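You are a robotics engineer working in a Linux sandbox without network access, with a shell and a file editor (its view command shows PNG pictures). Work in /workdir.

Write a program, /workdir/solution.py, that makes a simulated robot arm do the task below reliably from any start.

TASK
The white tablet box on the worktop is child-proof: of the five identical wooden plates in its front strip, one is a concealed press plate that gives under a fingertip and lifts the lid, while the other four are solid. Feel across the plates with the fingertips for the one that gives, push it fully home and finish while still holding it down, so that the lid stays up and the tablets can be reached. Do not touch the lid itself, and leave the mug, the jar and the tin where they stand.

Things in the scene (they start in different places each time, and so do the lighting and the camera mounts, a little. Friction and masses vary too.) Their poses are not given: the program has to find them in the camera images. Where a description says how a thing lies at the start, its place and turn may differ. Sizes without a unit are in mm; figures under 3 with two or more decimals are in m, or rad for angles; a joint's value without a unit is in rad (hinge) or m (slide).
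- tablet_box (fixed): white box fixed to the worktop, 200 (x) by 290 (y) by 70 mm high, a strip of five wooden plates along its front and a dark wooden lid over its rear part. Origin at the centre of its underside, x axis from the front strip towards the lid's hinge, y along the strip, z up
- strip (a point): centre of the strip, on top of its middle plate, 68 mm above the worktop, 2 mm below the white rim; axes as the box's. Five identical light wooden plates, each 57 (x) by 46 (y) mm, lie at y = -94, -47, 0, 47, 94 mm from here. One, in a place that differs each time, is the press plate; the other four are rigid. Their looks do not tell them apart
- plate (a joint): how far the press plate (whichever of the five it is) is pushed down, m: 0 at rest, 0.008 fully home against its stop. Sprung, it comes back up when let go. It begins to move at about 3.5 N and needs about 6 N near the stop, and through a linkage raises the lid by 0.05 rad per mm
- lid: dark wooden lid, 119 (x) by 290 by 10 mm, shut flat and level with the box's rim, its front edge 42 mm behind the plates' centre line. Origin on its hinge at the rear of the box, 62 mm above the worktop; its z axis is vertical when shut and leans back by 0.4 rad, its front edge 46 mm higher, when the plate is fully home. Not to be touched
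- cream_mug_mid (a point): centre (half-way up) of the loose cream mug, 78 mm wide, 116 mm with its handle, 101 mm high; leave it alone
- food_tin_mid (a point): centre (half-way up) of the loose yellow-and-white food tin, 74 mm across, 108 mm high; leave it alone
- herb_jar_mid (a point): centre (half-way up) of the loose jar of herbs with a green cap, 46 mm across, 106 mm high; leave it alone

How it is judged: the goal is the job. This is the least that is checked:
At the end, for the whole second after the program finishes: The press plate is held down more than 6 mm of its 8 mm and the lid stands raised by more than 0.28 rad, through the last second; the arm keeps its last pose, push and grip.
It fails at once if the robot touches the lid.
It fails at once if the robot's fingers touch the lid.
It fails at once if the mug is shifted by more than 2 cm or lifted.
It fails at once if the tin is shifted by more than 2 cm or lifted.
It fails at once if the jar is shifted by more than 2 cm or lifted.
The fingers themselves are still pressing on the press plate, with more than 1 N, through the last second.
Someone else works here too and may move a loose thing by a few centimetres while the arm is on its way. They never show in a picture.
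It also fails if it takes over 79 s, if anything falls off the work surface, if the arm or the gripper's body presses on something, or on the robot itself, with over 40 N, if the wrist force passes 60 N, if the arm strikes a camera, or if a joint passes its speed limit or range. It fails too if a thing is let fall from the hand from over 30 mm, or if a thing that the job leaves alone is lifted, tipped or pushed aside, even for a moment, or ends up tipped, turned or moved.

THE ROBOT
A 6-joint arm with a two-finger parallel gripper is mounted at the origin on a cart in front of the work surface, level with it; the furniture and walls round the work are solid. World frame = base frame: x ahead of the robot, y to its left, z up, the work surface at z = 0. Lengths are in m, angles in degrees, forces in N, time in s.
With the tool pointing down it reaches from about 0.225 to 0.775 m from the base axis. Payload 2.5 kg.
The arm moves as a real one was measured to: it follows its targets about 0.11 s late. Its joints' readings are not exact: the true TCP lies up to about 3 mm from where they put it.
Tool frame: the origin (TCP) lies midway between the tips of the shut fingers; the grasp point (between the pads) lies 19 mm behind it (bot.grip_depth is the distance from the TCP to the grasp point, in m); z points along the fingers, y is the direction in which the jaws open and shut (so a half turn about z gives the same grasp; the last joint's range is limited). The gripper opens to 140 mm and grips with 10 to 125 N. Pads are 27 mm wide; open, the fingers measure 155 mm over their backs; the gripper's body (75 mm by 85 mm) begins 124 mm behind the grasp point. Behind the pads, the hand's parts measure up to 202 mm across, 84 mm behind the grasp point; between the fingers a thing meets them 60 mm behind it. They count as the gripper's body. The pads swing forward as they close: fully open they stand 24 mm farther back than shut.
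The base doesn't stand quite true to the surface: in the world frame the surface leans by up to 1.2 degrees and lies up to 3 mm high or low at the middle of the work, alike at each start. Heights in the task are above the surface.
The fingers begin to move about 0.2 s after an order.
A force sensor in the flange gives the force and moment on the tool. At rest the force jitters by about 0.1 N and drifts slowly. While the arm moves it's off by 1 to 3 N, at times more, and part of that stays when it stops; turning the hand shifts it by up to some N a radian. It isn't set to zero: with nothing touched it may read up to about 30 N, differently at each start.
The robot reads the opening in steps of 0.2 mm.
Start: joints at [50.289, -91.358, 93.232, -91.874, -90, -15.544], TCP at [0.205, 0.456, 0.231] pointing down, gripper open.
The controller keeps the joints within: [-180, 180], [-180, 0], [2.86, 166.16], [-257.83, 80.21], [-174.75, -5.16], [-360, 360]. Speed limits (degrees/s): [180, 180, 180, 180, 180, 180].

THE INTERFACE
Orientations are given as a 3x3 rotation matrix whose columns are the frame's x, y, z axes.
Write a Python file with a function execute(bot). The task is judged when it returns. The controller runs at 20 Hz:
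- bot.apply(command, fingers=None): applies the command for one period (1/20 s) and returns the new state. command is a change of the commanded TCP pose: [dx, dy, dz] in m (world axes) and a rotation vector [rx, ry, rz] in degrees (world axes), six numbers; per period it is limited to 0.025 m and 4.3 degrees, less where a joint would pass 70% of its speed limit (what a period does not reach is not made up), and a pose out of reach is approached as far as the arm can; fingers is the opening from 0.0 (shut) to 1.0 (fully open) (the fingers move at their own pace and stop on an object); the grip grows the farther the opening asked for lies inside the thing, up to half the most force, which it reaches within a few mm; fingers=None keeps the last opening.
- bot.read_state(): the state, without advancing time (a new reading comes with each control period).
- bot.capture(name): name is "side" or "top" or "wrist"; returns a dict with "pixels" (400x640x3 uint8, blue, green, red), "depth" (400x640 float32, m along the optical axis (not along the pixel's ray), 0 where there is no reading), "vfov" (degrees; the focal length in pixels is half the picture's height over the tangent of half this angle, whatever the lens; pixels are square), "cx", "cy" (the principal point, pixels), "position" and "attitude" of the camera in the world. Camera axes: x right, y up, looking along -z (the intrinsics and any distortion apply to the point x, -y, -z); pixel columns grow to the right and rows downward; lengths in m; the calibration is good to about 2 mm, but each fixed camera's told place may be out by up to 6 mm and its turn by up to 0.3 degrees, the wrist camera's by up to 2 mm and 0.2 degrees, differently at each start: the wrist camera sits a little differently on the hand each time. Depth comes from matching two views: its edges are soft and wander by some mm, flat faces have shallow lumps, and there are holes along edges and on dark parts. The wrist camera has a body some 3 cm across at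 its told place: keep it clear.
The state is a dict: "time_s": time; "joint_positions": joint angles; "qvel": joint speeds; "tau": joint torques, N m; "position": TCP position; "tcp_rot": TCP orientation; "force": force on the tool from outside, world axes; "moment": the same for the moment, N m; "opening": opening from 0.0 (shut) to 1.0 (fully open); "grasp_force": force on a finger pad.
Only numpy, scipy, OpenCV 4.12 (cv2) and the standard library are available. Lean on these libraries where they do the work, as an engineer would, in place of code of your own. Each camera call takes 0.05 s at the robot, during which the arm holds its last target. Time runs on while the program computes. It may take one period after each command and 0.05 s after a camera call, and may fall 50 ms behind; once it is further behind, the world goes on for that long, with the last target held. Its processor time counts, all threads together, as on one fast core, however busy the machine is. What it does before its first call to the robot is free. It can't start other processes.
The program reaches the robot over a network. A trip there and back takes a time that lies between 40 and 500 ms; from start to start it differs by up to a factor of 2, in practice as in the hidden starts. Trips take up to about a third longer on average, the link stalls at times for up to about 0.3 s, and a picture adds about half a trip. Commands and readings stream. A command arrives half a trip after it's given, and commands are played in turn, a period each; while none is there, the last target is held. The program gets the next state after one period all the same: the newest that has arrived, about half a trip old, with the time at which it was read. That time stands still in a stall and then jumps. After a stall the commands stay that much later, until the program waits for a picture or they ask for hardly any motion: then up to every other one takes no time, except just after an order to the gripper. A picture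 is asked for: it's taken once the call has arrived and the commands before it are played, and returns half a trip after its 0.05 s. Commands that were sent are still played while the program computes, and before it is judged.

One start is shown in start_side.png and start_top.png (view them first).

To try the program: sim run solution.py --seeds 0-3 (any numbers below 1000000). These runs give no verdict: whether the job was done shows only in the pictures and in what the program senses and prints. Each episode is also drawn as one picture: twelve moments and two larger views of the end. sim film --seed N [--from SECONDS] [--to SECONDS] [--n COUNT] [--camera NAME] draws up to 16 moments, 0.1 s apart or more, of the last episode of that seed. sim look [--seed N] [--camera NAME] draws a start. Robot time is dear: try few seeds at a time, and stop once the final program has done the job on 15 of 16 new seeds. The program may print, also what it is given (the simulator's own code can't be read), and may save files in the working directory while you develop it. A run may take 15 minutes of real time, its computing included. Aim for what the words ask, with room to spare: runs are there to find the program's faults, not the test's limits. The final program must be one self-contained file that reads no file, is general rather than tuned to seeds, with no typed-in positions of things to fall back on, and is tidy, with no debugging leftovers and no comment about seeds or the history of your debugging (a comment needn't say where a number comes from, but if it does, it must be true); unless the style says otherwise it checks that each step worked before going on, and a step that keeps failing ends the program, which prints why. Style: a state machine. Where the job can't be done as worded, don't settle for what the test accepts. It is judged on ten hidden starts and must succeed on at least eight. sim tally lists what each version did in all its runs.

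View /workdir/start_side.png

View /workdir/start_top.png

```bash
cd /workdir; ls -la; sim --help; sim run --help; sim look --help; sim film --help
```

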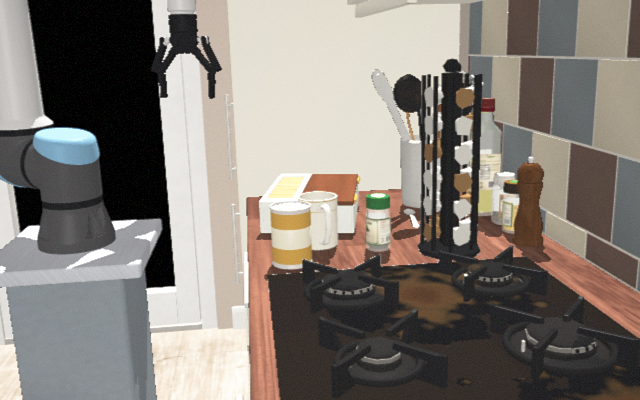

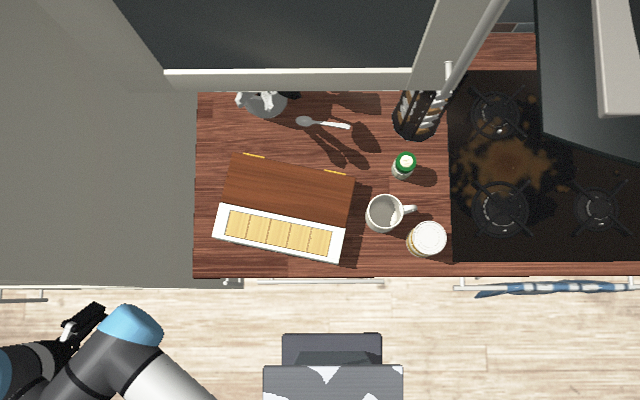

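```text
total 824
drwxr-xr-x  3 agent agent   4096 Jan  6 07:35 .
drwxr-xr-x 23 root  root    4096 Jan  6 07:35 ..
drwxr-xr-x  2 agent agent   4096 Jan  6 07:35 pics
-rw-r--r--  1 agent agent 412986 Jan  1  1970 start_side.png
-rw-r--r--  1 agent agent 415975 Jan  1  1970 start_top.png
usage: sim [-h] {run,look,film,tally} ...

positional arguments:
  {run,look,film,tally}

options:
  -h, --help            show this help message and exit
usage: sim run [-h] [--seeds SEEDS] [--film] program

positional arguments:
  program

options:
  -h, --help     show this help message and exit
  --seeds SEEDS
  --film
usage: sim look [-h] [--seed SEED] [--camera CAMERA]

options:
  -h, --help       show this help message and exit
  --seed SEED
  --camera CAMERA
usage: sim film [-h] [--seed SEED] [--from START] [--to STOP] [--n N]
                [--camera CAMERA]

options:
  -h, --help       show this help message and exit
  --seed SEED
  --from START
  --to STOP
  --n N
  --camera CAMERA
```

```bash
cd /workdir; mkdir -p dev; cat > dev/grab.py <<'E'
import numpy as np, pickle, time
def execute(bot):
    s=bot.read_state()
    print({k:np.round(v,3) for k,v in s.items()})
    d={n:bot.capture(n) for n in ("top","side","wrist")}
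    for n in d: print(n,{k:np.round(v,3) for k,v in d[n].items() if k not in("pixels","depth")})
    d['s']=s
    print(bot.read_state()['time_s'], bot.grip_depth)
    pickle.dump(d,open('/workdir/dev/g_%d.pkl'%int(abs(d['top']['position'][0])*1e6),'wb'))
E
sim run dev/grab.py --seeds 0-3; ls dev pics; sim look --seed 1 --camera top;sim look --seed 2 --camera wrist
```

```text
seed 0: ran (2.28 s)
  peaks (forces smoothed over 0.04 s; joint_speed as a share of its limit): {'wrist_N': 0.02, 'joint_speed': 0.0}
  printed:
    {'time_s': np.float64(0.0), 'joint_positions': array([ 50.288, -91.358,  93.232, -91.874, -90.   , -15.545]), 'qvel': array([ 0.023, -0.018, -0.042, -0.044, -0.049, -0.016]), 'tau': array([ 2.1600e-01, -2.2324e+01, -2.3705e+01, -2.6850e+00,  1.7000e-02,
            1.6000e-02]), 'position': array([0.205, 0.456, 0.231]), 'tcp_rot': array([[ 0.409,  0.912, -0.   ],
           [ 0.912, -0.409, -0.   ],
           [-0.   ,  0.   , -1.   ]]), 'force': array([  5.101,   9.277, -15.506]), 'moment': array([ 0.219, -0.289, -0.101]), 'grasp_force': np.float64(0.0), 'opening': np.float64(1.0)}
    top {'vfov': np.float64(37.622), 'cx': np.float64(326.996), 'cy': np.float64(200.648), 'position': array([0.312, 0.023, 1.368]), 'attitude': array([[ 0.003,  0.985, -0.172],
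           [-1.   ,  0.005,  0.012],
           [ 0.012,  0.172,  0.985]])}
    side {'vfov': np.float64(35.776), 'cx': np.float64(324.734), 'cy': np.float64(187.454), 'position': array([ 0.328, -1.272,  0.397]), 'attitude': array([[ 0.988,  0.052, -0.148],
           [-0.156,  0.24 , -0.958],
           [-0.015,  0.969,  0.245]])}
    wrist {'vfov': np.float64(57.7), 'cx': np.float64(322.255), 'cy': np.float64(198.137), 'position': array([0.245, 0.516, 0.456]), 'attitude': array([[ 0.913,  0.4  ,  0.086],
           [-0.409,  0.892,  0.193],
           [ 0.   , -0.211,  0.977]])}
    0.8667 0.0188
seed 1: ran (2.06 s)
  peaks (forces smoothed over 0.04 s; joint_speed as a share of its limit): {'wrist_N': 0.02, 'joint_speed': 0.0}
  printed:
    {'time_s': np.float64(0.0), 'joint_positions': array([ 50.289, -91.358,  93.232, -91.874, -90.   , -15.544]), 'qvel': array([-0.011,  0.006, -0.035, -0.026,  0.044,  0.026]), 'tau': array([  0.225, -22.376, -23.685,  -2.679,   0.061,   0.037]), 'position': array([0.205, 0.456, 0.231]), 'tcp_rot': array([[ 0.409,  0.912,  0.   ],
           [ 0.912, -0.409,  0.   ],
           [ 0.   ,  0.   , -1.   ]]), 'force': array([ 1.236, -9.219, -4.009]), 'moment': array([-0.092,  0.042, -0.115]), 'grasp_force': np.float64(0.0), 'opening': np.float64(1.0)}
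    top {'vfov': np.float64(37.622), 'cx': np.float64(326.996), 'cy': np.float64(200.648), 'position': array([0.312, 0.013, 1.363]), 'attitude': array([[-0.019,  0.989, -0.148],
           [-1.   , -0.017,  0.016],
           [ 0.014,  0.148,  0.989]])}
    side {'vfov': np.float64(35.776), 'cx': np.float64(324.734), 'cy': np.float64(187.454), 'position': array([ 0.346, -1.266,  0.42 ]), 'attitude': array([[ 0.99 ,  0.043, -0.135],
           [-0.142,  0.274, -0.951],
           [-0.003,  0.961,  0.278]])}
    wrist {'vfov': np.float64(57.7), 'cx': np.float64(322.255), 'cy': np.float64(198.137), 'position': array([0.245, 0.516, 0.456]), 'attitude': array([[ 0.913,  0.4  ,  0.086],
           [-0.409,  0.892,  0.193],
           [ 0.   , -0.211,  0.977]])}
    0.65 0.0188
seed 2: ran (2.18 s)
  peaks (forces smoothed over 0.04 s; joint_speed as a share of its limit): {'wrist_N': 0.02, 'joint_speed': 0.0}
  printed:
    {'time_s': np.float64(0.0), 'joint_positions': array([ 50.289, -91.358,  93.232, -91.874, -90.   , -15.543]), 'qvel': array([-0.017, -0.024,  0.038, -0.006,  0.02 , -0.052]), 'tau': array([ 2.1600e-01, -2.2411e+01, -2.3707e+01, -2.6860e+00,  2.1000e-02,
           -2.9000e-02]), 'position': array([0.205, 0.456, 0.231]), 'tcp_rot': array([[ 0.409,  0.912, -0.   ],
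           [ 0.912, -0.409, -0.   ],
           [-0.   ,  0.   , -1.   ]]), 'force': array([ -0.386,  -3.205, -13.407]), 'moment': array([ 0.13 ,  0.175, -0.045]), 'grasp_force': np.float64(0.0), 'opening': np.float64(1.0)}
    top {'vfov': np.float64(37.622), 'cx': np.float64(326.996), 'cy': np.float64(200.648), 'position': array([0.298, 0.005, 1.392]), 'attitude': array([[-0.029,  0.985, -0.168],
           [-1.   , -0.028,  0.007],
           [ 0.002,  0.168,  0.986]])}
    side {'vfov': np.float64(35.776), 'cx': np.float64(324.734), 'cy': np.float64(187.454), 'position': array([ 0.351, -1.272,  0.415]), 'attitude': array([[ 0.989,  0.045, -0.139],
           [-0.146,  0.241, -0.959],
           [-0.009,  0.969,  0.245]])}
    wrist {'vfov': np.float64(57.7), 'cx': np.float64(322.255), 'cy': np.float64(198.137), 'position': array([0.245, 0.516, 0.456]), 'attitude': array([[ 0.913,  0.4  ,  0.086],
           [-0.409,  0.892,  0.193],
           [ 0.   , -0.211,  0.977]])}
    0.8 0.0188
seed 3: ran (2.48 s)
  peaks (forces smoothed over 0.04 s; joint_speed as a share of its limit): {'wrist_N': 0.02, 'joint_speed': 0.0}
  printed:
    {'time_s': np.float64(0.0), 'joint_positions': array([ 50.289, -91.358,  93.232, -91.874, -90.   , -15.544]), 'qvel': array([-0.025,  0.022,  0.012,  0.003, -0.018, -0.04 ]), 'tau': array([ 1.8300e-01, -2.2470e+01, -2.3715e+01, -2.6410e+00,  3.9000e-02,
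           -6.0000e-03]), 'position': array([0.205, 0.456, 0.231]), 'tcp_rot': array([[ 0.409,  0.912, -0.   ],
           [ 0.912, -0.409,  0.   ],
           [ 0.   , -0.   , -1.   ]]), 'force': array([4.493, 0.239, 0.921]), 'moment': array([ 0.004, -0.061, -0.025]), 'grasp_force': np.float64(0.0), 'opening': np.float64(1.0)}
    top {'vfov': np.float64(37.622), 'cx': np.float64(326.996), 'cy': np.float64(200.648), 'position': array([0.313, 0.005, 1.387]), 'attitude': array([[-0.012,  0.988, -0.155],
           [-1.   , -0.011,  0.007],
           [ 0.005,  0.155,  0.988]])}
    side {'vfov': np.float64(35.776), 'cx': np.float64(324.734), 'cy': np.float64(187.454), 'position': array([ 0.328, -1.274,  0.412]), 'attitude': array([[ 0.988,  0.006, -0.155],
           [-0.151,  0.267, -0.952],
           [ 0.036,  0.964,  0.265]])}
    wrist {'vfov': np.float64(57.7), 'cx': np.float64(322.255), 'cy': np.float64(198.137), 'position': array([0.245, 0.516, 0.456]), 'attitude': array([[ 0.913,  0.4  ,  0.086],
           [-0.409,  0.892,  0.193],
           [ 0.   , -0.211,  0.977]])}
    1.0167 0.0188
4 run
dev:
g_298077.pkl
g_311976.pkl
g_312174.pkl
g_313357.pkl
grab.py

pics:
picture: /workdir/pics/look_1.png
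picture: /workdir/pics/look_2.png
```

```bash
cd /workdir; cat > dev/v.py <<'E'
import pickle,glob,numpy as np,cv2
rows=[]
for f in sorted(glob.glob('dev/g_*.pkl')):
    d=pickle.load(open(f,'rb'));c=d['top']
    F=200/np.tan(np.radians(c['vfov']/2));v,u=np.mgrid[:400,:640];z=c['depth']
    P=np.stack([(u-c['cx'])/F*z,-(v-c['cy'])/F*z,-z],-1)@c['attitude'].T+c['position']
    h=cv2.applyColorMap(np.clip((P[...,2]+.02)/.2*255,0,255).astype('u1'),cv2.COLORMAP_JET);h[z==0]=0
    rows.append(np.hstack([c['pixels'],h,d['wrist']['pixels']]))
    print(f,P[235,278],P[270,300],P[70,300],P[30,300])
cv2.imwrite('dev/o.png',np.vstack(rows))
E
python3 dev/v.py
```

View /workdir/dev/o.png

```text
dev/g_298077.pkl [0.44740715 0.1086733  0.07538197] [0.37105143 0.06357061 0.00998033] [0.63332152 0.03362046 0.57427518] [0.63802756 0.02837643 0.69346793]
dev/g_311976.pkl [0.43188391 0.10135007 0.06113625] [ 0.35628249  0.05596016 -0.01806602] [0.62486803 0.03455288 0.55255491] [0.63166277 0.03073983 0.67019752]
dev/g_312174.pkl [0.46110339 0.11652689 0.07343903] [0.3880939  0.06939846 0.00386545] [0.63913536 0.05306838 0.57672235] [0.63923895 0.04896827 0.70061355]
dev/g_313357.pkl [0.44358061 0.10668104 0.07012456] [ 0.3676667   0.06061759 -0.00478967] [0.63351257 0.03595497 0.57474278] [0.63609638 0.03089972 0.70029732]
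```

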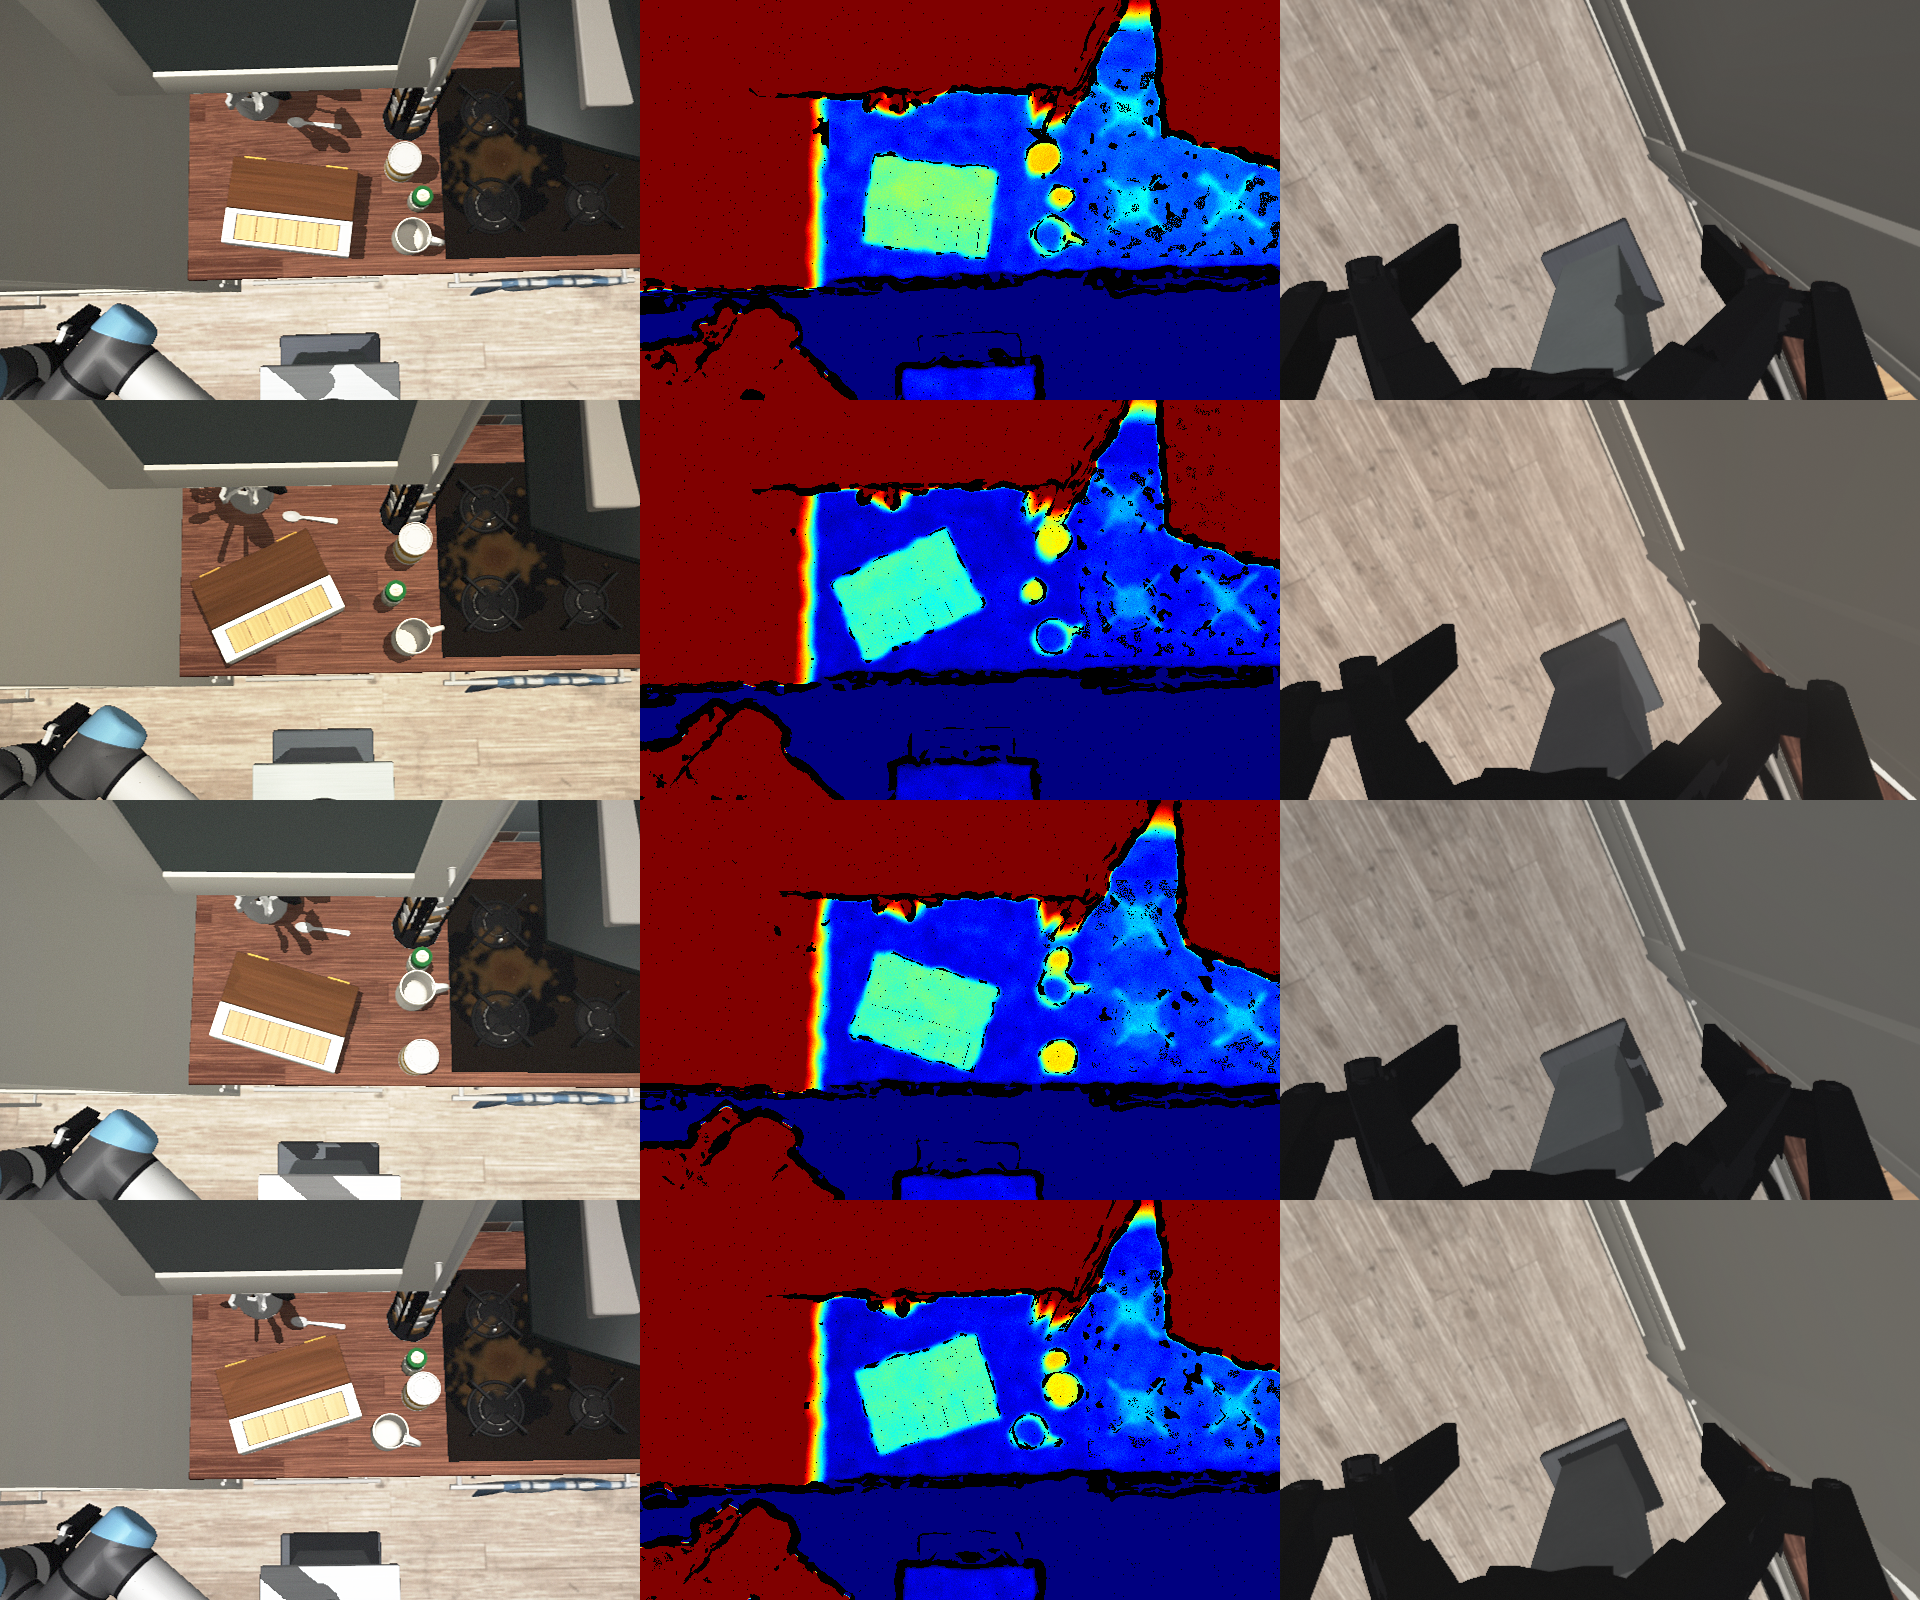

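```bash
cd /workdir; cat > dev/v2.py <<'E'
import pickle,glob,numpy as np,cv2
def cloud(c):
    F=200/np.tan(np.radians(c['vfov']/2));v,u=np.mgrid[:400,:640];z=c['depth']
    P=np.stack([(u-c['cx'])/F*z,-(v-c['cy'])/F*z,-z],-1)@c['attitude'].T+c['position']
    return P[z>0],c['pixels'][z>0]
d=pickle.load(open(sorted(glob.glob('dev/g_*.pkl'))[2],'rb'))
P,C=[np.vstack(x) for x in zip(*[cloud(d[n]) for n in('top','side','wrist')])]
im=np.zeros((800,1600,3),'u1')
m=P[:,2]>0.03;Q=P[m];Q=Q[np.argsort(Q[:,2])]
col=cv2.applyColorMap(np.clip(Q[:,2]*255,0,255).astype('u1')[:,None],cv2.COLORMAP_JET)[:,0]
r=(700-Q[:,0]*700).astype(int);c=(500-Q[:,1]*700).astype(int);k=(r>=0)&(r<800)&(c>=0)&(c<900)
im[r[k],c[k]]=col[k]
m=(abs(P[:,1]-.05)<.22);Q=P[m];r=(750-Q[:,2]*700).astype(int);c=(900+Q[:,0]*700).astype(int);k=(r>=0)&(r<800)&(c>=900)&(c<1600)
im[r[k],c[k]]=255
for t in np.arange(-.7,1.01,.1):
    cv2.putText(im,'%.1f'%t,(0,int(700-t*700)),0,.4,(255,255,255));cv2.putText(im,'%.1f'%t,(int(500-t*700),790),0,.4,(255,255,255))
    if t>=0:cv2.putText(im,'%.1f'%t,(int(900+t*700),790),0,.4,(255,255,255));cv2.putText(im,'%.1f'%t,(880,int(750-t*700)),0,.4,(255,255,255))
cv2.imwrite('dev/o.png',im)
s=d['s'];w=d['wrist'];print(s['tcp_rot'].T@(w['position']-s['position']),s['tcp_rot'].T@w['attitude'])
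m=(P[:,2]>.2)&(P[:,2]<.8)&(P[:,0]>.38)&(P[:,0]<.55)&(P[:,1]>.2)&(P[:,1]<.4);print(np.percentile(P[m,1],[1,50,99]))
m=(P[:,2]>.0)&(P[:,2]<.8)&(P[:,0]>.28)&(P[:,1]>.3)&(P[:,1]<.7);print(np.percentile(P[m,0],[.1,1,5,50,99]))
E
python3 dev/v2.py
```

View /workdir/dev/o.png

```text
[ 0.07074161  0.01249522 -0.22473824] [[ 7.02112332e-04  9.77392702e-01  2.11430870e-01]
 [ 9.99999727e-01 -6.37912017e-04 -3.71854830e-04]
 [-2.28573905e-04  2.11431073e-01 -9.77392884e-01]]
[0.32654954 0.33697799 0.34387685]
[0.28034137 0.28351249 0.32873704 0.34698658 0.87751323]
```

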